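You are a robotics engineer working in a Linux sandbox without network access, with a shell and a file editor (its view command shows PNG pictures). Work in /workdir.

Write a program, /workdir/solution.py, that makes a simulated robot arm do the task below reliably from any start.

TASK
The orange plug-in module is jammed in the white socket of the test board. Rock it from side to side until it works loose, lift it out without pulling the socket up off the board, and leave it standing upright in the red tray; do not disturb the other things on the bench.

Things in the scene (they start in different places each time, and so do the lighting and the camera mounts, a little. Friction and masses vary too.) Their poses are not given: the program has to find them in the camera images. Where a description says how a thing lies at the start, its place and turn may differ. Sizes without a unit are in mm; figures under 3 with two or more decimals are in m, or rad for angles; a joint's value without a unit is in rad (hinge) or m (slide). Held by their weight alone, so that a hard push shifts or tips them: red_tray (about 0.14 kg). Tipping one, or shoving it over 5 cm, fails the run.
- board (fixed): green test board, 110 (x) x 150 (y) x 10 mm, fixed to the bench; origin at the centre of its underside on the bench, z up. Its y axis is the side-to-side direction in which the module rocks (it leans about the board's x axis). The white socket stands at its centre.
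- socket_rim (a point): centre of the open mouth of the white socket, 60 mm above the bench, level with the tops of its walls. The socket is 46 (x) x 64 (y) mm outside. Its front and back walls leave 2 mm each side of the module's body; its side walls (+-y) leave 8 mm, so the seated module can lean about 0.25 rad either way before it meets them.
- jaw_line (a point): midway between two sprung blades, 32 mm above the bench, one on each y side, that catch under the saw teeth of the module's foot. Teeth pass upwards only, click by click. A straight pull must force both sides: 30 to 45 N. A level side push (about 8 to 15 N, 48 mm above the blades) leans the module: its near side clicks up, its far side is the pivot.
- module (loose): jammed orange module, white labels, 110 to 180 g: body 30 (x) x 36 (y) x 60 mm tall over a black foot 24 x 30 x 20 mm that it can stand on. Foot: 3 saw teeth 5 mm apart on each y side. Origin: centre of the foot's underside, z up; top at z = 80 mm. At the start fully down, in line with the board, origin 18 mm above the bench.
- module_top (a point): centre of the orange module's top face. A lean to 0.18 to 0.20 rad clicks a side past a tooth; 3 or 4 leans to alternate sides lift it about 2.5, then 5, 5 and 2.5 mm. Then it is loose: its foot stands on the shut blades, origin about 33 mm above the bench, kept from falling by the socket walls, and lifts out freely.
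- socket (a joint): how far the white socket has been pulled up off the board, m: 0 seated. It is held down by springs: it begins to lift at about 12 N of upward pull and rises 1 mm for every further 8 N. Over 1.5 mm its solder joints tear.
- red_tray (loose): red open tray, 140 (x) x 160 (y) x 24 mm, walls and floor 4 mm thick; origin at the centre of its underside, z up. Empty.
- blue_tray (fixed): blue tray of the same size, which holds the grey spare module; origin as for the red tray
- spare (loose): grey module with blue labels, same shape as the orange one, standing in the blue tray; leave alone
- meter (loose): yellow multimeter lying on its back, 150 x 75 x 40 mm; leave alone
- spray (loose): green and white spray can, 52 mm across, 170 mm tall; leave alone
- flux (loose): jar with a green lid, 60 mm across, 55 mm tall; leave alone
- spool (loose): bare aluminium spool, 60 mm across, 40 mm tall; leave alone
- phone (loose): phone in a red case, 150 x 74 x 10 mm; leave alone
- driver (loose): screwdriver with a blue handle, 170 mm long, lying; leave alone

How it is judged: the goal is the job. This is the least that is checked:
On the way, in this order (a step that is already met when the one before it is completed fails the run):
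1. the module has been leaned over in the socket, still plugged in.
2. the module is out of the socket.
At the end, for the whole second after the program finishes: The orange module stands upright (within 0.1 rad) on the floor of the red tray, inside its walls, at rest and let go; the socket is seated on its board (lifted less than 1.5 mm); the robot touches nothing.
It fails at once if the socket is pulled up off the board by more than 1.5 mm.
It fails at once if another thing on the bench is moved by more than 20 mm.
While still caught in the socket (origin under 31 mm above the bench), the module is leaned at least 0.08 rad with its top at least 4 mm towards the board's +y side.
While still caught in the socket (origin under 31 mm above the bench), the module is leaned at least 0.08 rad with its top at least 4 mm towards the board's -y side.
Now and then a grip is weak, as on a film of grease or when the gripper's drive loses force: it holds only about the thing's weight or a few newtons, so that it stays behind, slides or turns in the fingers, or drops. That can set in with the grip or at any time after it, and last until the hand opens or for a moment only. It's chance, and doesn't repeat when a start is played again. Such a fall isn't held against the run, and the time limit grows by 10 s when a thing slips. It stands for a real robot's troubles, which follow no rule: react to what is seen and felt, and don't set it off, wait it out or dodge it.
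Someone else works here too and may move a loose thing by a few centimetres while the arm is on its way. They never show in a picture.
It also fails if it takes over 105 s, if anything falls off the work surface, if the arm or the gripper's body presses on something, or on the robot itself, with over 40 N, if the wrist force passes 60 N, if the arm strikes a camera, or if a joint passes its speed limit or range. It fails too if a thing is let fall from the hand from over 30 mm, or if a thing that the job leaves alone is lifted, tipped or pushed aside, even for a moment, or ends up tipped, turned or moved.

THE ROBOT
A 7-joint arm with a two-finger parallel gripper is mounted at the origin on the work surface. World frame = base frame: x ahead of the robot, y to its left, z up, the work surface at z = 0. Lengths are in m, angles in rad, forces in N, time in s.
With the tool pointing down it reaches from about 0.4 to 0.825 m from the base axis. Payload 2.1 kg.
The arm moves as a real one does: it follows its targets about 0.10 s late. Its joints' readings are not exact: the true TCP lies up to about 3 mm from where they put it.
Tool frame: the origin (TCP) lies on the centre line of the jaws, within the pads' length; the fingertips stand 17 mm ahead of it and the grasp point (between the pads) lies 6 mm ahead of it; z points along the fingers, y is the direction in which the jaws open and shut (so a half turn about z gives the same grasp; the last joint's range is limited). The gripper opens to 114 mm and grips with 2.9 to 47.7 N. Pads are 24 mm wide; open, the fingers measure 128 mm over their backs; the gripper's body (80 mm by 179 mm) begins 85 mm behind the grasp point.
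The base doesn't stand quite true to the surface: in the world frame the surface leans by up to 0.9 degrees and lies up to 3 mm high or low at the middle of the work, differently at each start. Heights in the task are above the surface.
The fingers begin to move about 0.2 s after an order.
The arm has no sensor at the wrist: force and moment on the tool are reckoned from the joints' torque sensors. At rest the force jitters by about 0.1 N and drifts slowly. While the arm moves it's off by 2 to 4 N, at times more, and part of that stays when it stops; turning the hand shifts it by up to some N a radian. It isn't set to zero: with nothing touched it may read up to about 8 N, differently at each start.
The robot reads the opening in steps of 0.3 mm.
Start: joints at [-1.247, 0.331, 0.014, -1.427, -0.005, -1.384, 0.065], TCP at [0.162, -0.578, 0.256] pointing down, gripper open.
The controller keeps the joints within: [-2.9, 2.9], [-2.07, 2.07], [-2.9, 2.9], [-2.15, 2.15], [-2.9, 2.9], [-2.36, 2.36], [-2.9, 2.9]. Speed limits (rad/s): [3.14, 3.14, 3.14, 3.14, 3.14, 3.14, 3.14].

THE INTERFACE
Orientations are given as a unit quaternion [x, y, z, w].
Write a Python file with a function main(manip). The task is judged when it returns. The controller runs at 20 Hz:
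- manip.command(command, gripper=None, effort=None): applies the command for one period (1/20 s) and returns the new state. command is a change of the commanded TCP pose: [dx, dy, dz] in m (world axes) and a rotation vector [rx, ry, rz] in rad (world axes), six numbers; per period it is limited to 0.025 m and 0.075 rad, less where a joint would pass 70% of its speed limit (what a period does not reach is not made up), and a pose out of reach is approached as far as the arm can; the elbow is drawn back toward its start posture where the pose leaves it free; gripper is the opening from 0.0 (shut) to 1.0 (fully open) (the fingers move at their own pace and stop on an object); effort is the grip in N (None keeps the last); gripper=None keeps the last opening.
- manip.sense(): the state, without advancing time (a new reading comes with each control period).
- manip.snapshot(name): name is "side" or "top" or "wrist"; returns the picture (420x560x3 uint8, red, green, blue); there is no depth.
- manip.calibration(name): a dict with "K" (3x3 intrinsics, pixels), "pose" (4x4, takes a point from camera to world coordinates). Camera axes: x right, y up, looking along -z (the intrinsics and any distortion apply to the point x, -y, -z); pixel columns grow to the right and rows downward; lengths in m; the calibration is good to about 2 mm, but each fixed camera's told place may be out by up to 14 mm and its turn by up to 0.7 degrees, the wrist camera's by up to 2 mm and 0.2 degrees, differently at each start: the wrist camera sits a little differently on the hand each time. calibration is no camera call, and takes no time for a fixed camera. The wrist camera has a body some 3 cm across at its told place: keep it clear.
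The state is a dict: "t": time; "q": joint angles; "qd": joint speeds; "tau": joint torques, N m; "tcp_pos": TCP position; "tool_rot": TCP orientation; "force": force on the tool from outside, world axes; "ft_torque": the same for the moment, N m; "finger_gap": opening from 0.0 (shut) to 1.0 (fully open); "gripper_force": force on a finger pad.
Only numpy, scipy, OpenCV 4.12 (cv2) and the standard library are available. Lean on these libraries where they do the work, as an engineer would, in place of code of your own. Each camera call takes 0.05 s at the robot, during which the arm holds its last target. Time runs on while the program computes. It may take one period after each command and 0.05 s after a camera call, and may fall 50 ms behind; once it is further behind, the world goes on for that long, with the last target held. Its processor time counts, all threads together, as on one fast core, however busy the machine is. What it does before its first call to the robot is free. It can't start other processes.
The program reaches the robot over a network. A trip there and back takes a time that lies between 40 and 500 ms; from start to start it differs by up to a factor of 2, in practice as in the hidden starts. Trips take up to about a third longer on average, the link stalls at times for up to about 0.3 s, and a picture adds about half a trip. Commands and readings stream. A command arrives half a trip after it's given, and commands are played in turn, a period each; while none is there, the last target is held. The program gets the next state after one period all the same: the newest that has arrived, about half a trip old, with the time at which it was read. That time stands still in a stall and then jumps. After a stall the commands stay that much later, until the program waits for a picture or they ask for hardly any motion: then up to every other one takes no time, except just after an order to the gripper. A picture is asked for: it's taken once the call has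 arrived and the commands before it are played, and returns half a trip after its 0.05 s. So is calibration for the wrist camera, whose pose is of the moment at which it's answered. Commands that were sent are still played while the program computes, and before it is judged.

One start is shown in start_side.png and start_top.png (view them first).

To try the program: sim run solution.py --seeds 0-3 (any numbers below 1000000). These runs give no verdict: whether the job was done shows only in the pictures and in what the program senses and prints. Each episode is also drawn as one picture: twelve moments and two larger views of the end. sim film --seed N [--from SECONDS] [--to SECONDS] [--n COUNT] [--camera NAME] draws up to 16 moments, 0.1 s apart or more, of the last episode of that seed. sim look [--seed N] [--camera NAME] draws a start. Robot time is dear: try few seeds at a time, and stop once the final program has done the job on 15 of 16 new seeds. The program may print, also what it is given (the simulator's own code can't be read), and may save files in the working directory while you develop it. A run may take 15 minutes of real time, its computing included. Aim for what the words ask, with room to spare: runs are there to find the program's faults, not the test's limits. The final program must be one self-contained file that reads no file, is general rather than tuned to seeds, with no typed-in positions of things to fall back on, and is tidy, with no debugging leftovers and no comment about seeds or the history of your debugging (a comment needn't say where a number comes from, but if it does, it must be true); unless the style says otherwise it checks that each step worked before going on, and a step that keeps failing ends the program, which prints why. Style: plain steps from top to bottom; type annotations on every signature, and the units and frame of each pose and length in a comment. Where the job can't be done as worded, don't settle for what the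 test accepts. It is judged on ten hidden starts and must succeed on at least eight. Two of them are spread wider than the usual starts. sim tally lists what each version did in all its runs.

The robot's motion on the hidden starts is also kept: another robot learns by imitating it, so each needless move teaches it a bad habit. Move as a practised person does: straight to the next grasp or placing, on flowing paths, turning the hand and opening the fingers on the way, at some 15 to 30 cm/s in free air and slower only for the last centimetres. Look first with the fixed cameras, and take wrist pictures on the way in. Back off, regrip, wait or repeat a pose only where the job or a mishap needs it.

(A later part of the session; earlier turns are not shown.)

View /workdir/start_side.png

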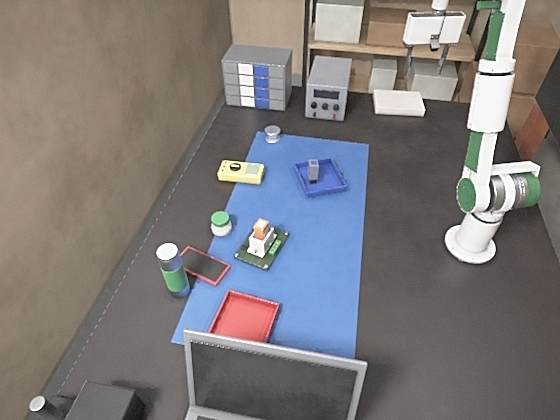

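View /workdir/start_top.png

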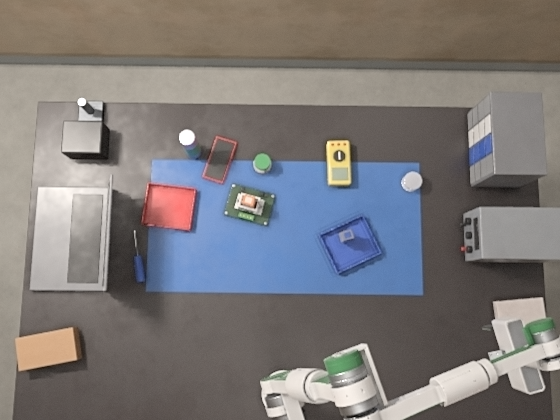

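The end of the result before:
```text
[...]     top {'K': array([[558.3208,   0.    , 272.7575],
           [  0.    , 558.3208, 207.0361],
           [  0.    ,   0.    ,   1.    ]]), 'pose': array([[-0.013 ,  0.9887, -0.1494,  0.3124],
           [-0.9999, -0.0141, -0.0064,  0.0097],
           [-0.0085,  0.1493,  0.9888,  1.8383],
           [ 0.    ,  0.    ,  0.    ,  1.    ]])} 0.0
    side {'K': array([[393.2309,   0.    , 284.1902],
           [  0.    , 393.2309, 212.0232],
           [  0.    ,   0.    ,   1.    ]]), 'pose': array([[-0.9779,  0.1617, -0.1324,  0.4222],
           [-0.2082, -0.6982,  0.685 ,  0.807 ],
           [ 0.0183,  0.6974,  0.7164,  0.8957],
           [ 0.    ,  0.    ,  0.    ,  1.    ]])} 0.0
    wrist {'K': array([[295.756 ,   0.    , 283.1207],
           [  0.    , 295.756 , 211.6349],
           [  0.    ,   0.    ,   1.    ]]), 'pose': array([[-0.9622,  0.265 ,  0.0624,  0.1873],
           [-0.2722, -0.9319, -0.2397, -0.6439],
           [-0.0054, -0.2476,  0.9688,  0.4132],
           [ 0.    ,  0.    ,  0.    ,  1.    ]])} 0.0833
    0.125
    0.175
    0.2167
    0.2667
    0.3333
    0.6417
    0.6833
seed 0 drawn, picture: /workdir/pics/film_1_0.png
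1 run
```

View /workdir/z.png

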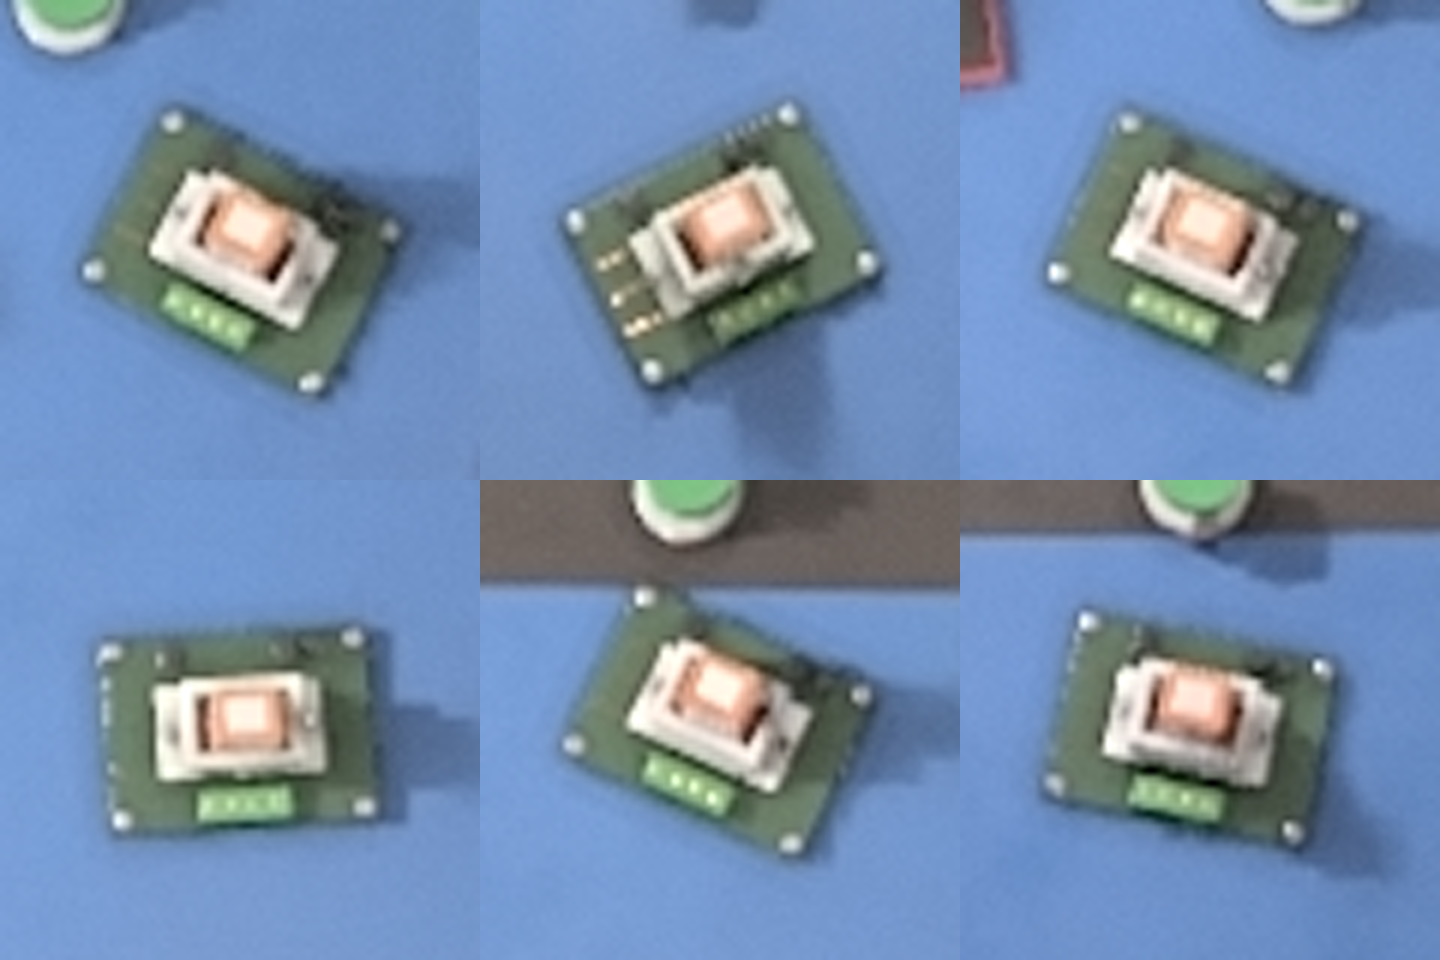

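```bash
cd /workdir; cat > p1.py <<'E'
import numpy as np, pickle, cv2
from scipy.spatial.transform import Rotation as Rot
def ray(cal,uv):
    K=cal['K'];T=cal['pose']; uv=np.atleast_2d(uv).astype(float)
    d=np.c_[(uv[:,0]-K[0,2])/K[0,0],-(uv[:,1]-K[1,2])/K[1,1],-np.ones(len(uv))]
    return d@T[:3,:3].T
def onplane(cal,uv,z):
    d=ray(cal,uv);o=cal['pose'][:3,3]
    return o+d*((z-o[2])/d[:,2:3])
def rects(mask,cal,z):
    out=[]
    for c in cv2.findContours(mask,cv2.RETR_EXTERNAL,cv2.CHAIN_APPROX_NONE)[0]:
        if len(c)<60: continue
        p=onplane(cal,c[:,0],z)[:,:2]
        (x,y),(w,h),a=cv2.minAreaRect((p*1000).astype(np.float32))
        if w>h: w,h,a=h,w,a+90
        out.append((x/1000,y/1000,w,h,(np.radians(a)+np.pi/2)%np.pi-np.pi/2))
    return out
def coarse(img,cal):
    h,s,v=cv2.split(cv2.cvtColor(cv2.GaussianBlur(img,(3,3),0),cv2.COLOR_RGB2HSV))
    g=((h>35)&(h<90)&(s>40)).astype(np.uint8); r=(((h>168)|(h<6))&(s>90)).astype(np.uint8)
    k=np.ones((3,3),np.uint8)
    B=rects(cv2.morphologyEx(g,cv2.MORPH_CLOSE,k),cal,.01); T=rects(r,cal,.02)
    return min(B,key=lambda b:abs(b[2]-110)+abs(b[3]-150)),min(T,key=lambda b:abs(b[2]-140)+abs(b[3]-160))
def down(yaw): return Rot.from_euler('z',yaw)*Rot.from_euler('x',np.pi)
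def main(m):
    np.set_printoptions(precision=4,suppress=True)
    D={'pics':[],'log':[]}
    def pic(n):
        im=m.snapshot(n);c=m.calibration(n);D['pics'].append((n,im,c,m.sense()));return im,c
    s=m.sense(); P=[s['tcp_pos'].copy(),Rot.from_quat(s['tool_rot'])]
    def go(p,R,T,hold=6,**k):
        p0,R0=P; w=(R*R0.inv()).as_rotvec(); n=int(T*20); u0=0
        for i in range(1,n+hold+1):
            u=min(i/n,1);u=u**3*(10-15*u+6*u*u)
            s=m.command(np.r_[(np.array(p)-p0)*(u-u0),w*(u-u0)],**k);u0=u;D['log'].append(s)
        P[:]=np.array(p),R
    b,t=coarse(*pic('top'));pic('side');print(b,t)
    go([b[0],b[1],.25],down(b[4]),3,gripper=.6);pic('wrist');print(P[0],m.sense())
    go([b[0],b[1],.18],down(b[4]),.7);pic('wrist')
    go([b[0],b[1],.135],down(b[4]),.7);pic('wrist');print(P[0],m.sense());pic('top');pic('side')
    go([t[0],t[1],.18],down(t[4]),2);pic('wrist');print(P[0],m.sense());pic('top');pic('side')
    pickle.dump(D,open('d/p1_%d.pkl'%int(b[0]*1e4),'wb'))
E
sim run p1.py --seeds 0-1; ls d
```

```text
seed 0: ran (12.52 s)
  peaks (forces smoothed over 0.04 s; joint_speed as a share of its limit): {'wrist_N': 0.62, 'joint_speed': 0.22}
  printed:
    (0.586575439453125, -0.03499090576171875, 102.25813293457031, 143.2918243408203, np.float64(-0.5141861656205506)) (0.43916583251953123, -0.25424781799316404, 140.7008819580078, 160.78848266601562, np.float64(-0.305652463046993))
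    [ 0.5866 -0.035   0.25  ] {'t': 4.3167, 'q': array([-0.2318,  0.2589,  0.3039, -1.5248, -0.0859, -1.3654,  0.5909]), 'qd': array([-0.0051,  0.0009, -0.0136,  0.002 , -0.0095, -0.0088,  0.0031]), 'tau': array([  0.627 , -16.1599,  -0.9088,  16.694 ,  -0.3912,   1.848 ,
             0.1455]), 'tcp_pos': array([ 0.5834, -0.0339,  0.2547]), 'tool_rot': array([ 0.9675, -0.2528,  0.0033,  0.0028]), 'force': array([-4.7374,  0.5966, -4.888 ]), 'ft_torque': array([-0.0859,  0.9683,  0.1503]), 'gripper_force': 0.0, 'finger_gap': 0.5995067817509248}
    [ 0.5866 -0.035   0.135 ] {'t': 7.2833, 'q': array([-0.0944,  0.3549,  0.1256, -1.6644, -0.0581, -1.1229,  0.5654]), 'qd': array([ 0.0004,  0.0005, -0.0005,  0.0075, -0.0007,  0.0038, -0.0005]), 'tau': array([ -0.1871, -17.3742,  -2.292 ,  15.8856,  -0.7769,   1.9405,
             0.1959]), 'tcp_pos': array([ 0.5819, -0.0375,  0.1387]), 'tool_rot': array([ 0.9668, -0.2556,  0.0025,  0.0039]), 'force': array([-5.5468,  2.1878, -3.1747]), 'ft_torque': array([0.2772, 1.0596, 0.2598]), 'gripper_force': 0.0, 'finger_gap': 0.5995067817509248}
    [ 0.4392 -0.2542  0.18  ] {'t': 10.5917, 'q': array([-0.3968,  0.1892, -0.0685, -1.7767,  0.0101, -1.1677, -0.1597]), 'qd': array([-0.0053, -0.0001,  0.0006,  0.0013, -0.0003,  0.0017,  0.0008]), 'tau': array([ -0.0428, -20.5391,   1.3486,  16.4557,   0.6216,   2.2286,
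             0.2922]), 'tcp_pos': array([ 0.4354, -0.2564,  0.1844]), 'tool_rot': array([ 0.9881, -0.1535,  0.0035,  0.003 ]), 'force': array([-6.8138,  0.2836, -3.313 ]), 'ft_torque': array([-0.077 ,  1.2631,  0.2849]), 'gripper_force': 0.0, 'finger_gap': 0.5995067817509248}
seed 1: ran (12.91 s)
  peaks (forces smoothed over 0.04 s; joint_speed as a share of its limit): {'wrist_N': 0.86, 'joint_speed': 0.33}
  printed:
    (0.5703096923828125, -0.0005540618896484375, 103.92559051513672, 132.8982696533203, np.float64(0.4313381202958704)) (0.5489445190429687, 0.39805267333984373, 140.4964141845703, 165.9505157470703, np.float64(0.00021302475041529156))
    [ 0.5703 -0.0006  0.25  ] {'t': 4.4, 'q': array([-0.2135,  0.2215,  0.3428, -1.5773, -0.0796, -1.351 , -0.293 ]), 'qd': array([-0.0005,  0.001 ,  0.0007, -0.0005,  0.0007, -0.0016, -0.0001]), 'tau': array([ -4.5554, -13.3385,  -4.6676,  13.9192,  -1.2988,   0.456 ,
             0.5947]), 'tcp_pos': array([ 0.5679, -0.    ,  0.2528]), 'tool_rot': array([0.9768, 0.2141, 0.0023, 0.0021]), 'force': array([-0.8861,  7.0887, -2.19  ]), 'ft_torque': array([0.1856, 0.1982, 0.599 ]), 'gripper_force': 0.0, 'finger_gap': 0.5995067817509248}
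    [ 0.5703 -0.0006  0.135 ] {'t': 7.45, 'q': array([-0.0488,  0.3234,  0.1426, -1.7121, -0.0544, -1.1059, -0.3194]), 'qd': array([ 0.0004,  0.0009,  0.0001,  0.0081,  0.    ,  0.0008, -0.0003]), 'tau': array([ -3.3914, -14.1256,  -5.2821,  11.7195,  -0.8429,   0.2256,
             0.5185]), 'tcp_pos': array([ 0.5671, -0.0009,  0.1371]), 'tool_rot': array([0.977 , 0.2134, 0.0017, 0.002 ]), 'force': array([-0.1765,  7.0702, -0.3001]), 'ft_torque': array([0.2056, 0.0163, 0.5944]), 'gripper_force': 0.0, 'finger_gap': 0.5995067817509248}
    [0.5489 0.3981 0.18  ] {'t': 10.8917, 'q': array([ 0.587 ,  0.506 ,  0.1511, -1.3359, -0.0827, -1.3054,  0.7429]), 'qd': array([ 0.0008, -0.0005, -0.0007,  0.0013,  0.    , -0.0018, -0.0008]), 'tau': array([ -0.4954, -20.025 ,  -3.0619,  10.7977,  -0.0524,  -1.3177,
             0.3389]), 'tcp_pos': array([0.5469, 0.3977, 0.1828]), 'tool_rot': array([ 1.    , -0.0009,  0.0022,  0.0026]), 'force': array([ 3.8139,  5.0335, -0.4894]), 'ft_torque': array([ 0.1624, -0.0742,  0.4911]), 'gripper_force': 0.0, 'finger_gap': 0.5995067817509248}
seed 0 drawn, picture: /workdir/pics/film_3_0.png
seed 1 drawn, picture: /workdir/pics/film_3_1.png
2 run
p1_5703.pkl
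p1_5865.pkl
```

```bash
cd /workdir; python3 -c "
import cv2,numpy as np,pickle
from scipy.spatial.transform import Rotation as Rot
np.set_printoptions(precision=4,suppress=True)
rows=[]
for f in ('5865','5703'):
  D=pickle.load(open(f'd/p1_{f}.pkl','rb'))
  W=[p for p in D['pics'] if p[0]=='wrist']
  rows.append(np.vstack([np.hstack([w[1] for w in W[:2]]),np.hstack([w[1] for w in W[2:]])]))
  for n,im,c,s in D['pics']:
    R=Rot.from_quat(s['tool_rot']).as_matrix()
    print(n,s['t'],s['tcp_pos'], (R.T@(c['pose'][:3,3]-s['tcp_pos']),Rot.from_matrix(R.T@c['pose'][:3,:3]).as_rotvec()) if n=='wrist' else '')
  for s in D['log'][:8]: print(s['t'],s['tcp_pos'])
cv2.imwrite('z.png',np.hstack(rows)[...,::-1])
"
```

View /workdir/z.png

```text
top 0.2 [ 0.1652 -0.5753  0.2509] 
side 0.5167 [ 0.1652 -0.5753  0.2509] 
wrist 4.3167 [ 0.5834 -0.0339  0.2547] (array([ 0.0706, -0.0035, -0.1628]), array([2.0932, 2.093 , 0.2547]))
wrist 5.8083 [ 0.5821 -0.0374  0.1837] (array([ 0.0706, -0.0035, -0.1628]), array([2.0932, 2.093 , 0.2547]))
wrist 7.2833 [ 0.5819 -0.0375  0.1387] (array([ 0.0706, -0.0035, -0.1628]), array([2.0932, 2.0929, 0.2547]))
top 7.55 [ 0.5828 -0.0375  0.1394] 
side 7.825 [ 0.583  -0.0375  0.1396] 
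wrist 10.5917 [ 0.4354 -0.2564  0.1844] (array([ 0.0706, -0.0035, -0.1628]), array([2.0932, 2.093 , 0.2547]))
top 10.8917 [ 0.4353 -0.257   0.1846] 
side 11.15 [ 0.4354 -0.2569  0.1846] 
0.5917 [ 0.1651 -0.5753  0.2509]
0.6333 [ 0.1652 -0.5753  0.2509]
0.675 [ 0.1652 -0.5753  0.2509]
0.7167 [ 0.1652 -0.5753  0.2509]
0.7833 [ 0.1652 -0.5753  0.2509]
0.8167 [ 0.1652 -0.5753  0.2509]
0.8917 [ 0.165  -0.5753  0.2509]
0.9167 [ 0.1649 -0.5754  0.251 ]
top 0.2167 [ 0.164  -0.5775  0.2527] 
side 0.525 [ 0.1639 -0.5776  0.2528] 
wrist 4.4 [ 0.5679 -0.      0.2528] (array([ 0.0706, -0.0035, -0.1628]), array([2.0932, 2.093 , 0.2547]))
wrist 5.95 [ 0.5675 -0.0008  0.1823] (array([ 0.0706, -0.0035, -0.1628]), array([2.0932, 2.093 , 0.2547]))
wrist 7.45 [ 0.5671 -0.0009  0.1371] (array([ 0.0706, -0.0035, -0.1628]), array([2.0932, 2.093 , 0.2547]))
top 7.7667 [ 0.5679 -0.0008  0.1377] 
side 8.0583 [ 0.5681 -0.0008  0.1378] 
wrist 10.8917 [0.5469 0.3977 0.1828] (array([ 0.0706, -0.0035, -0.1628]), array([2.0932, 2.093 , 0.2547]))
top 11.1833 [0.5468 0.3977 0.1828] 
side 11.5333 [0.5467 0.3978 0.1828] 
0.6083 [ 0.1638 -0.5776  0.2528]
0.65 [ 0.1639 -0.5776  0.2528]
0.7083 [ 0.1637 -0.5776  0.2528]
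0.7333 [ 0.1638 -0.5776  0.2528]
0.8167 [ 0.1637 -0.5776  0.2528]
0.8583 [ 0.1638 -0.5776  0.2528]
0.9 [ 0.1639 -0.5776  0.2528]
0.9583 [ 0.1635 -0.5777  0.2529]
```

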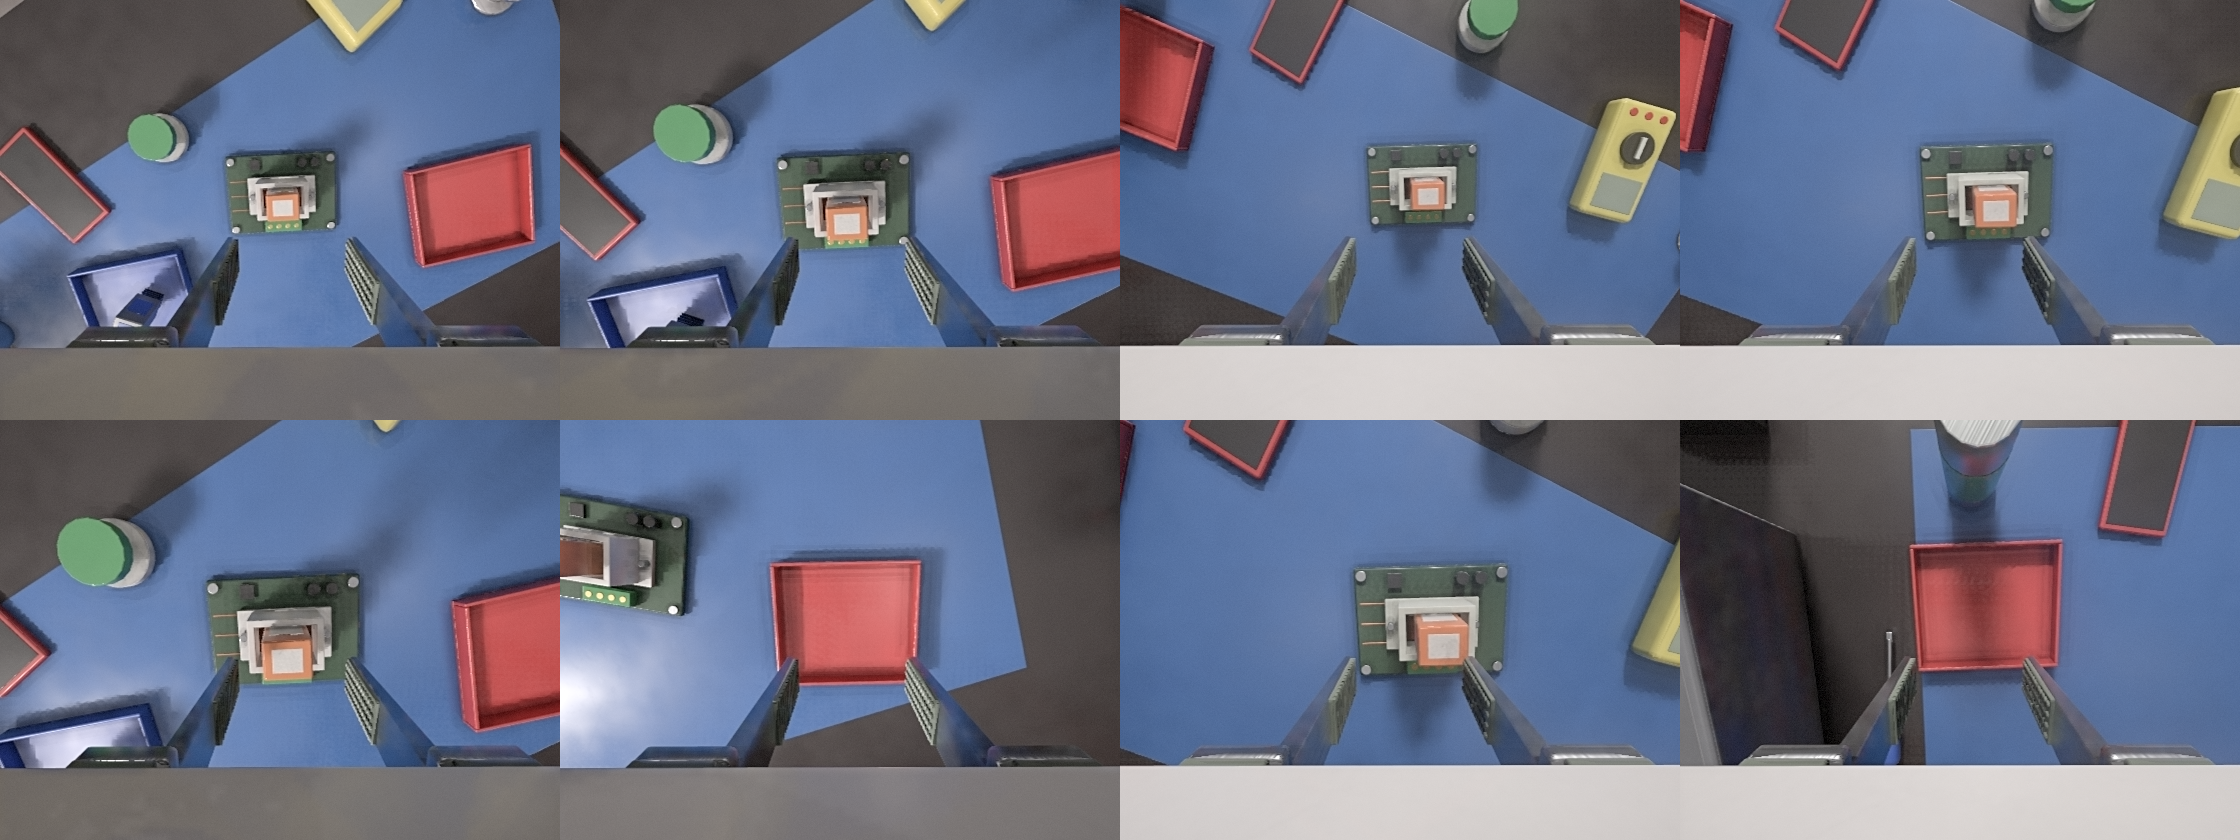

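```bash
cd /workdir; python3 -c "
import cv2,numpy as np,pickle
rows=[]
for f in ('5865','5703'):
  D=pickle.load(open(f'd/p1_{f}.pkl','rb'))
  W=[p for p in D['pics'] if p[0]=='wrist']
  rows.append(np.hstack([cv2.resize(w[1][130:290,200:400],None,fx=5,fy=5,interpolation=cv2.INTER_CUBIC) for w in W[1:3]]))
cv2.imwrite('z.png',np.vstack(rows)[...,::-1])
"
```

View /workdir/z.png

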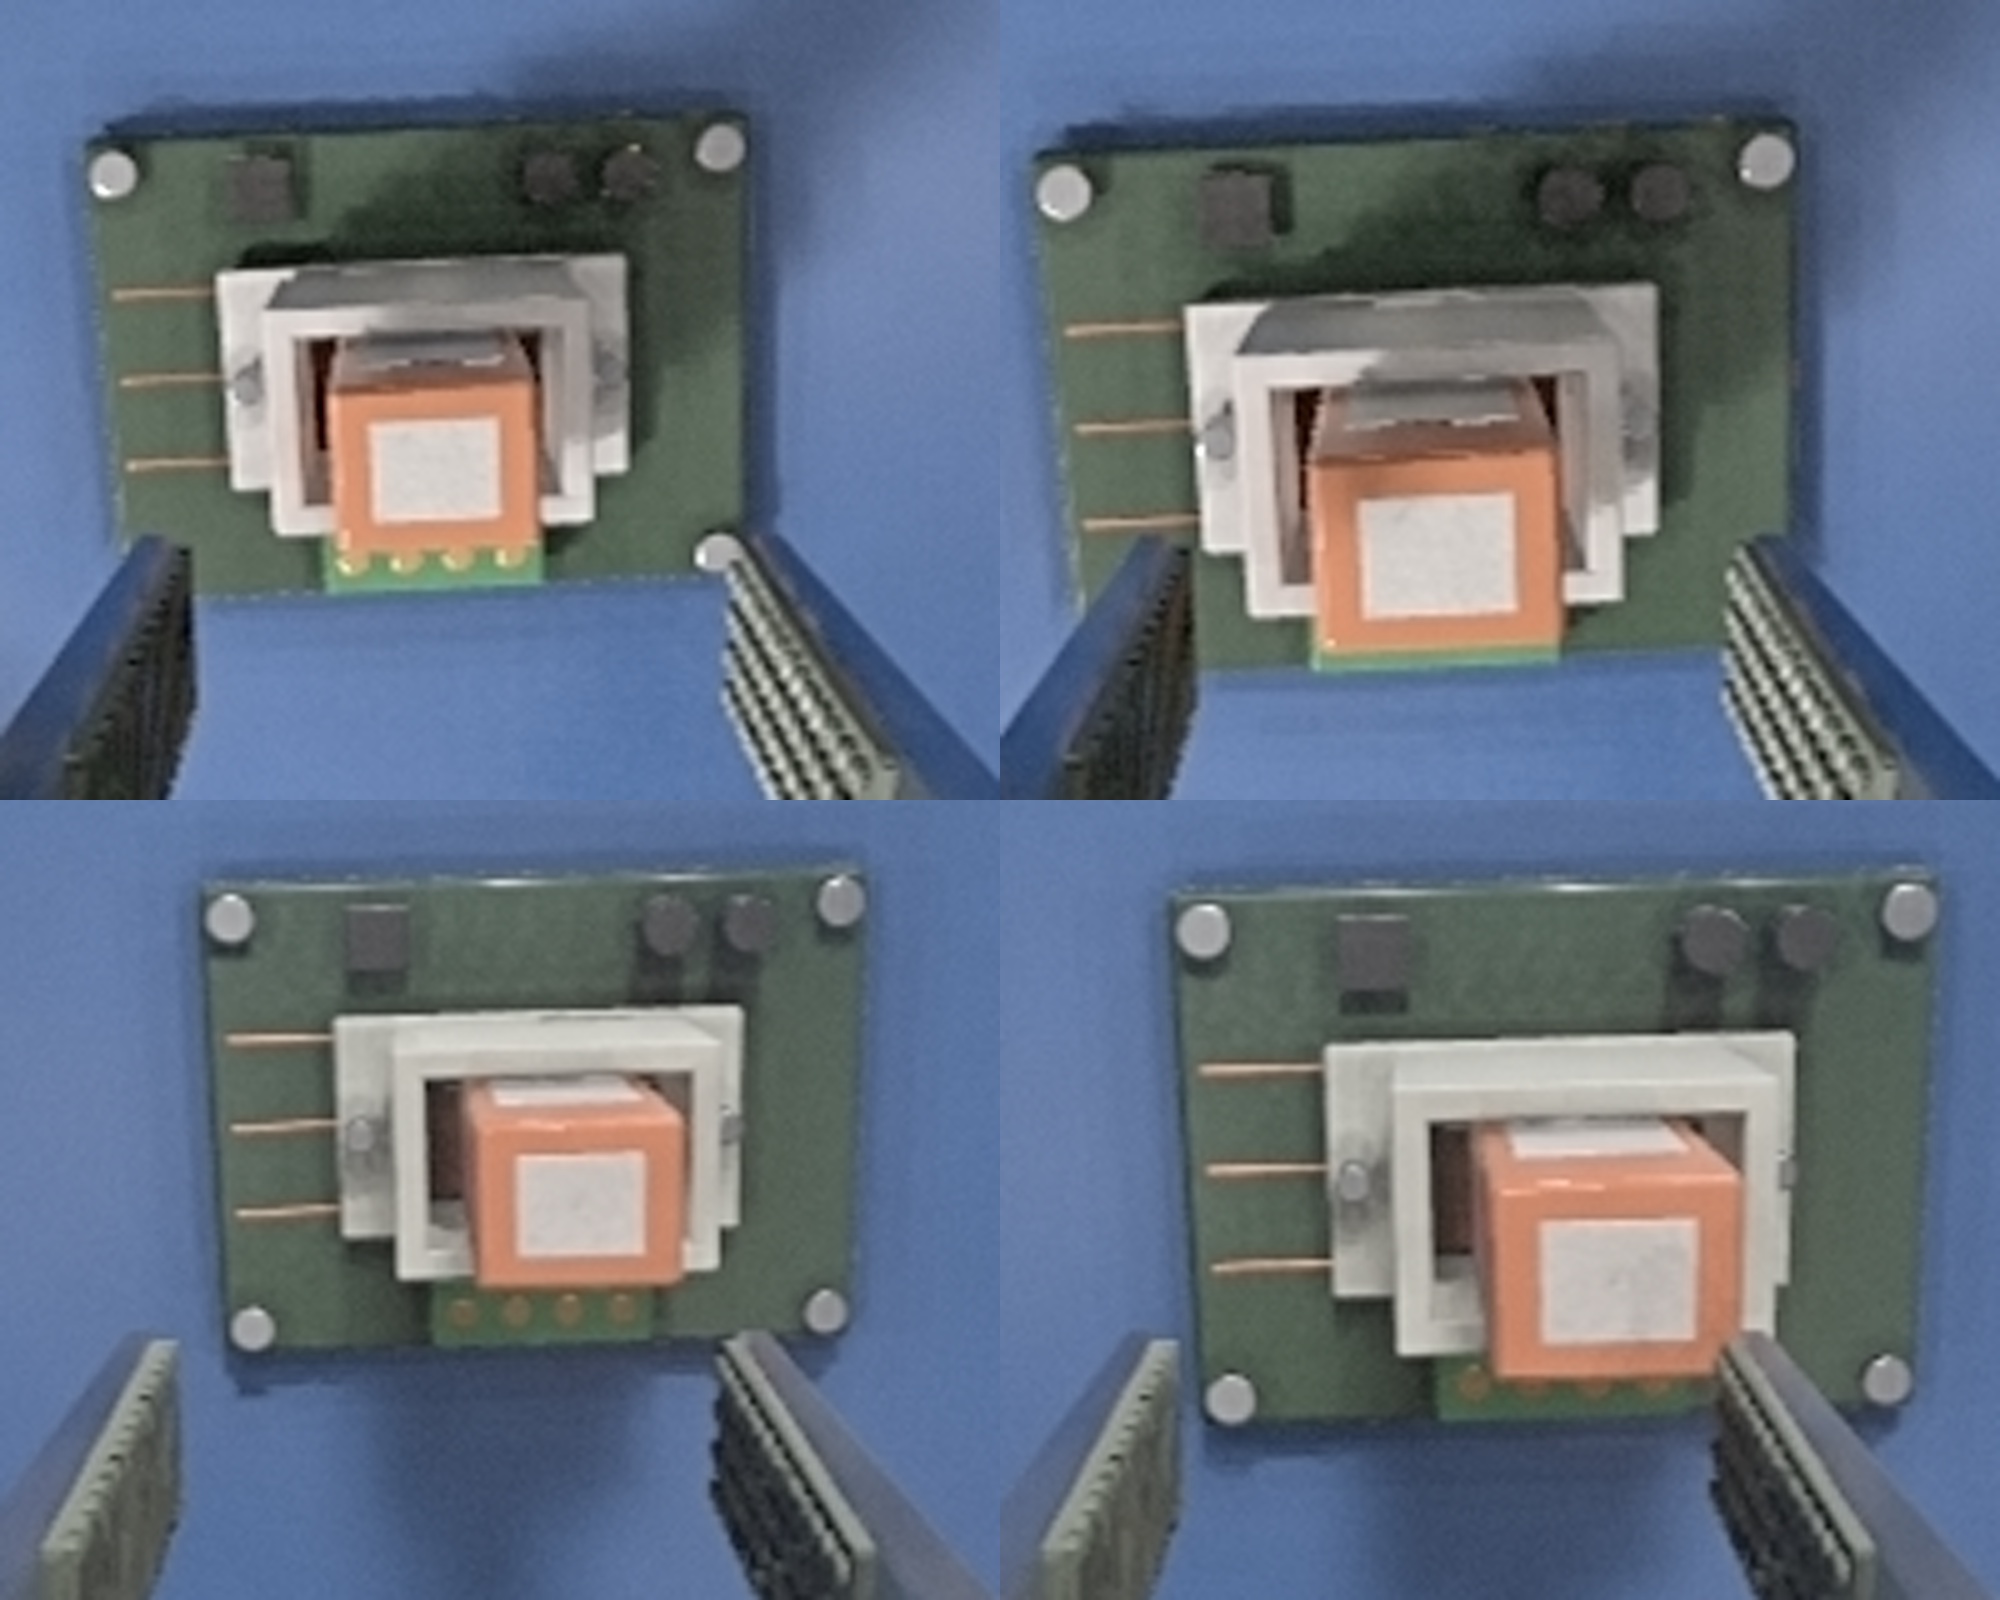

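```bash
cd /workdir; cat > g.py <<'E'
import cv2,numpy as np,pickle
from p1 import *
from scipy.optimize import least_squares
np.set_printoptions(precision=2,suppress=True,linewidth=160)
def proj(cal,P):
    T=cal['pose'];c=(np.atleast_2d(P)-T[:3,3])@T[:3,:3]*[1,-1,-1]
    return (c/c[:,2:]@cal['K'].T)[:,:2]
def label(img):
    f=cv2.resize(img,None,fx=4,fy=4,interpolation=cv2.INTER_CUBIC).astype(np.float32)
    o=(f[...,0]-f[...,2])/(f[...,0]+f[...,2]+10)
    cs,hi=cv2.findContours((o>.15).astype(np.uint8),cv2.RETR_CCOMP,cv2.CHAIN_APPROX_NONE)
    c=max([c for c,h in zip(cs,hi[0]) if h[3]>=0 and cv2.contourArea(c)<50000 and abs(c[:,0,0].mean()/4-290)<50],key=cv2.contourArea)
    return (c[:,0]+.5)/4-.5
def screws(img):
    g=img.min(2);r=img[...,0]
    n,l,st,ce=cv2.connectedComponentsWithStats((r>115).astype(np.uint8))
    return [c for c,s in zip(ce,st) if 25<s[4]<130 and abs(s[2]-s[3])<3 and s[4]>.6*s[2]*s[3]]
for f,b in (('5865',(.5866,-.035,-.514)),('5703',(.5703,-.005,.43))):
  D=pickle.load(open(f'd/p1_{f}.pkl','rb'))
  W=[p for p in D['pics'] if p[0]=='wrist'][:3]
  def tri(obs):
    r=least_squares(lambda p:np.concatenate([proj(c,p)[0]-u for c,u in obs]),[b[0],b[1],.05]);return r.x*1000,r.fun
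  L=[(w[2],label(w[1])) for w in W]
  for c,l in L:
    p=onplane(c,l,.098)[:,:2]*1000; print(cv2.minAreaRect(p.astype(np.float32)),cv2.contourArea(p.astype(np.float32)))
  print(tri([(c,l.mean(0)) for c,l in L]))
  for w in W:
    p=onplane(w[2],np.array(screws(w[1])),.012); print((p-[b[0],b[1],0])@Rot.from_euler('z',b[2]).as_matrix()*1000)
    print(np.linalg.norm(p[:,None]-p,axis=2)*1000)
E
python3 g.py
```

```text
((583.1438598632812, -29.3420467376709), (23.07495880126953, 18.821306228637695), 63.29533004760742) 410.6581640589866
((581.3178100585938, -36.98846435546875), (22.857919692993164, 18.76244354248047), 62.72957992553711) 410.14796576899244
((581.087890625, -36.57417297363281), (22.836353302001953, 18.77574348449707), 62.66618728637695) 413.62064274580916
(array([577.04, -32.95,  80.62]), array([ 5.11, -0.2 , -1.84,  0.99, -1.9 , -0.68]))
[[ 45.14 -60.98  12.  ]
 [ 37.9   74.85  12.  ]
 [-49.92 -65.62  12.  ]
 [-57.72  70.21  12.  ]]
[[  0.   136.02  95.16 166.7 ]
 [136.02   0.   165.66  95.73]
 [ 95.16 165.66   0.   136.05]
 [166.7   95.73 136.05   0.  ]]
[[ 46.63 -69.4   12.  ]
 [ 40.89  66.53  12.  ]]
[[  0.   136.05]
 [136.05   0.  ]]
[[ 46.54 -69.43  12.  ]
 [ 40.94  67.18  12.  ]]
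[[  0.   136.73]
 [136.73   0.  ]]
((587.0625, -17.678377151489258), (19.012815475463867, 22.720678329467773), 26.330368041992188) 412.118366661598
((587.4998779296875, -18.883508682250977), (18.700639724731445, 22.473838806152344), 26.270843505859375) 405.9488970008679
((587.0235595703125, -19.45513153076172), (18.780759811401367, 22.59964370727539), 25.808012008666992) 409.593362978776
(array([589.32, -16.49, 108.86]), array([ 0.69, -0.32, -0.25,  0.13, -0.23,  0.1 ]))
[[ 58.89 -84.12  12.  ]
 [ 54.74  50.7   12.  ]
 [-36.   -87.21  12.  ]
 [-40.14  47.85  12.  ]]
[[  0.   134.88  94.94 164.99]
 [134.88   0.   165.08  94.92]
 [ 94.94 165.08   0.   135.13]
 [164.99  94.92 135.13   0.  ]]
[[ 58.61 -85.51  12.  ]
 [ 54.66  49.41  12.  ]
 [-36.41 -88.57  12.  ]
 [-40.49  46.82  12.  ]]
[[  0.   134.98  95.06 165.32]
 [134.98   0.   165.33  95.18]
 [ 95.06 165.33   0.   135.46]
 [165.32  95.18 135.46   0.  ]]
[[ 57.88 -86.01  12.  ]
 [ 54.09  49.01  12.  ]
 [-37.21 -88.88  12.  ]
 [-41.21  46.7   12.  ]]
[[  0.   135.07  95.13 165.62]
 [135.07   0.   165.37  95.33]
 [ 95.13 165.37   0.   135.63]
 [165.62  95.33 135.63   0.  ]]
```

```bash
cd /workdir; python3 -c "
import numpy as np,pickle
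np.set_printoptions(precision=4,suppress=True,linewidth=200)
for f in ('5865','5703'):
  D=pickle.load(open(f'd/p1_{f}.pkl','rb'))
  for s in D['log'][50:106:2]: print('%.2f'%s['t'],s['tcp_pos'],s['q'],s['force'].round(1))
  print()
"
```

```text
3.07 [ 0.5388 -0.0885  0.2551] [-0.4117  0.1705  0.3775 -1.6351 -0.0735 -1.3433  0.5704] [-3.5 -0.1 -4.1]
3.19 [ 0.5547 -0.0678  0.255 ] [-0.3696  0.1972  0.383  -1.604  -0.0846 -1.3502  0.5883] [-5.7 -0.4 -3.4]
3.27 [ 0.5632 -0.0571  0.2551] [-0.346   0.2126  0.3833 -1.5853 -0.0907 -1.3547  0.5957] [-6.6  0.7 -2.3]
3.37 [ 0.5711 -0.0476  0.2551] [-0.3242  0.2274  0.3818 -1.567  -0.0951 -1.3587  0.6007] [-6.8 -1.8 -4. ]
3.48 [ 0.5778 -0.0411  0.2549] [-0.3022  0.2415  0.3732 -1.5498 -0.0983 -1.3625  0.6036] [-7.6  1.4 -2.7]
3.58 [ 0.5809 -0.0386  0.2547] [-0.2873  0.249   0.3624 -1.5403 -0.0987 -1.3644  0.6038] [-7.2  1.  -4. ]
3.69 [ 0.5824 -0.0383  0.2546] [-0.2741  0.2533  0.3485 -1.5343 -0.0978 -1.3653  0.6024] [-7.1  0.4 -5.1]
3.78 [ 0.5825 -0.0395  0.2546] [-0.2645  0.2551  0.3344 -1.5314 -0.0954 -1.3655  0.5999] [-6.4  0.6 -4.7]
4.38 [ 0.5833 -0.035   0.2546] [-0.2319  0.259   0.3022 -1.5248 -0.0862 -1.3654  0.5909] [-5.6  0.3 -5.1]
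4.47 [ 0.5829 -0.0374  0.2546] [-0.2319  0.259   0.2977 -1.5248 -0.0862 -1.3653  0.5909] [-4.6  1.4 -4. ]
4.58 [ 0.5825 -0.0401  0.2545] [-0.232   0.2592  0.2928 -1.5245 -0.0861 -1.3653  0.5904] [-5.1  1.4 -3.8]
4.67 [ 0.583  -0.0411  0.2534] [-0.2274  0.261   0.2851 -1.5245 -0.0847 -1.362   0.5888] [-6.5  1.8 -3.4]
4.78 [ 0.5846 -0.0397  0.2471] [-0.2176  0.2652  0.2753 -1.5329 -0.0831 -1.3448  0.5876] [-5.7 -0.6 -2.2]
4.85 [ 0.5854 -0.038   0.2366] [-0.2083  0.2712  0.2669 -1.5488 -0.0827 -1.3206  0.5873] [-5.2 -0.5 -2.7]
4.97 [ 0.585  -0.0345  0.2141] [-0.1944  0.2856  0.2561 -1.5814 -0.0826 -1.2764  0.5872] [-6.5 -0.  -3.8]
5.08 [ 0.5852 -0.033   0.198 ] [-0.1845  0.2972  0.2462 -1.6033 -0.0824 -1.2427  0.5872] [-5.3 -0.7 -2.2]
5.18 [ 0.5842 -0.0346  0.1876] [-0.1758  0.3053  0.233  -1.6165 -0.0819 -1.2229  0.5864] [-7.5 -0.5 -1.8]
5.28 [ 0.5839 -0.0358  0.1852] [-0.169   0.3076  0.2222 -1.6188 -0.0799 -1.2175  0.5845] [-5.6  0.4 -2.2]
5.84 [ 0.5822 -0.0374  0.1839] [-0.1499  0.3101  0.1951 -1.6181 -0.0725 -1.2167  0.578 ] [-4.7  1.2 -3.7]
5.96 [ 0.5826 -0.0375  0.1842] [-0.1499  0.3101  0.1951 -1.6172 -0.0725 -1.2167  0.578 ] [-4.8  0.4 -4. ]
6.04 [ 0.5828 -0.0375  0.1843] [-0.149   0.3103  0.1938 -1.6167 -0.0722 -1.2167  0.5776] [-5.  1. -4.]
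6.16 [ 0.5832 -0.0376  0.1834] [-0.1435  0.3121  0.1869 -1.6164 -0.0704 -1.2139  0.5761] [-5.4  1.7 -4.1]
6.26 [ 0.5851 -0.0376  0.18  ] [-0.1376  0.3165  0.1795 -1.6184 -0.0694 -1.203   0.575 ] [-5.5  0.5 -3.7]
6.36 [ 0.585  -0.0375  0.1699] [-0.131   0.325   0.1715 -1.6305 -0.0685 -1.1823  0.5744] [-4.6  0.3 -1.8]
6.44 [ 0.5842 -0.0375  0.1596] [-0.1256  0.3339  0.1647 -1.6432 -0.0681 -1.1626  0.5741] [-5.2  1.2 -2.9]
6.57 [ 0.5833 -0.0374  0.1463] [-0.1179  0.3459  0.1552 -1.6584 -0.0673 -1.1373  0.5734] [-6.1  0.9 -3.5]
6.67 [ 0.583  -0.0374  0.1409] [-0.1124  0.3514  0.1484 -1.664  -0.066  -1.1265  0.5723] [-5.3  2.2 -2.6]
6.73 [ 0.5831 -0.0375  0.1398] [-0.1091  0.3527  0.1442 -1.6647 -0.0648 -1.1239  0.5712] [-5.   2.2 -3.1]

3.11 [ 0.5254 -0.0557  0.2535] [-0.4123  0.1281  0.431  -1.6886 -0.0596 -1.3308 -0.2348] [ 1.3  5.  -2. ]
3.21 [ 0.5379 -0.0376  0.2534] [-0.3769  0.1509  0.4377 -1.6635 -0.0703 -1.3356 -0.246 ] [ 2.   4.9 -0.8]
3.31 [ 0.5479 -0.0231  0.2534] [-0.3461  0.1706  0.4394 -1.6413 -0.079  -1.3403 -0.2562] [-1.1  6.3 -0.9]
3.41 [ 0.5562 -0.0124  0.2534] [-0.3206  0.1876  0.4373 -1.6214 -0.0856 -1.3443 -0.2644] [0.5 6.1 0.2]
3.50 [ 0.5617 -0.0061  0.2532] [-0.3011  0.1997  0.4308 -1.6071 -0.0891 -1.3472 -0.2708] [ 1.6  7.1 -3.2]
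3.61 [ 0.5655 -0.0031  0.2529] [-0.2821  0.2093  0.4169 -1.5955 -0.0905 -1.3493 -0.2768] [ 1.1  7.6 -1.9]
3.71 [ 0.5669 -0.0042  0.2528] [-0.2693  0.2143  0.4011 -1.5892 -0.0905 -1.3507 -0.2809] [ 0.3  8.  -2.9]
3.81 [ 0.5676 -0.0048  0.2527] [-0.2588  0.2168  0.3879 -1.5855 -0.0892 -1.3509 -0.284 ] [-0.7  9.  -3.4]
4.47 [0.5679 0.     0.2528] [-0.2135  0.2215  0.3428 -1.5773 -0.0796 -1.3509 -0.293 ] [-1.   7.  -2.4]
4.56 [0.5679 0.     0.2528] [-0.2135  0.2215  0.3428 -1.5773 -0.0795 -1.3509 -0.293 ] [-1.   7.1 -2.5]
4.65 [ 0.568  -0.0001  0.2527] [-0.2128  0.2216  0.3415 -1.5772 -0.079  -1.3506 -0.2934] [-1.2  6.9 -2.1]
4.76 [ 0.568  -0.0015  0.2517] [-0.2062  0.2234  0.331  -1.5769 -0.0778 -1.3488 -0.295 ] [-0.3  8.  -0.5]
4.86 [ 0.5698 -0.002   0.2458] [-0.1962  0.228   0.3177 -1.5842 -0.077  -1.3313 -0.2963] [1.4 6.  1.5]
4.96 [ 0.5704 -0.0017  0.2318] [-0.185   0.2366  0.3045 -1.605  -0.0767 -1.2998 -0.2965] [ 1.   5.7 -0.1]
5.04 [ 0.5691 -0.0014  0.219 ] [-0.1765  0.245   0.2951 -1.6233 -0.0768 -1.277  -0.2966] [0.9 8.6 1.6]
5.16 [ 0.5678 -0.0012  0.2006] [-0.1638  0.2583  0.2805 -1.6487 -0.0773 -1.2417 -0.2966] [0.1 7.5 1.8]
5.26 [ 0.5676 -0.0012  0.1884] [-0.1532  0.2681  0.2681 -1.6643 -0.0776 -1.2164 -0.2965] [ 0.7  8.1 -0.4]
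5.36 [ 0.5678 -0.0014  0.1836] [-0.1437  0.2725  0.2569 -1.6696 -0.0775 -1.2052 -0.2976] [0.5 6.8 0.7]
6.00 [ 0.5676 -0.0008  0.1824] [-0.1151  0.276   0.2232 -1.667  -0.0686 -1.2011 -0.3058] [-2.   6.5  0.2]
6.08 [ 0.5678 -0.0008  0.1825] [-0.1151  0.276   0.2232 -1.6667 -0.0686 -1.2011 -0.3058] [-1.1  6.7  0.3]
6.19 [ 0.568  -0.0008  0.1826] [-0.1143  0.2762  0.2221 -1.6663 -0.0682 -1.201  -0.3061] [-1.6  6.8 -0.4]
6.28 [ 0.5681 -0.0009  0.1824] [-0.1111  0.2769  0.218  -1.6659 -0.0673 -1.2001 -0.307 ] [-2.1  7.  -0.3]
6.40 [ 0.5703 -0.0009  0.1796] [-0.1026  0.2813  0.2076 -1.6664 -0.0657 -1.1897 -0.3087] [-2.4  7.3  1.6]
6.49 [ 0.5717 -0.0006  0.172 ] [-0.0955  0.2884  0.1992 -1.675  -0.065  -1.1695 -0.3094] [2.9 5.6 0.5]
6.60 [ 0.5701 -0.      0.1589] [-0.0873  0.3     0.1907 -1.6908 -0.0647 -1.1467 -0.3098] [1.8 6.7 0. ]
6.69 [0.5682 0.0012 0.1489] [-0.0819  0.3092  0.1865 -1.7024 -0.0641 -1.1315 -0.3103] [0.1 7.4 1.1]
6.79 [0.5683 0.0017 0.1411] [-0.0728  0.3171  0.1769 -1.7107 -0.0636 -1.114  -0.3109] [ 1.5  7.1 -0.2]
6.89 [0.568  0.001  0.1381] [-0.0665  0.3206  0.168  -1.7133 -0.062  -1.108  -0.3126] [ 1.2  8.1 -0.1]
```

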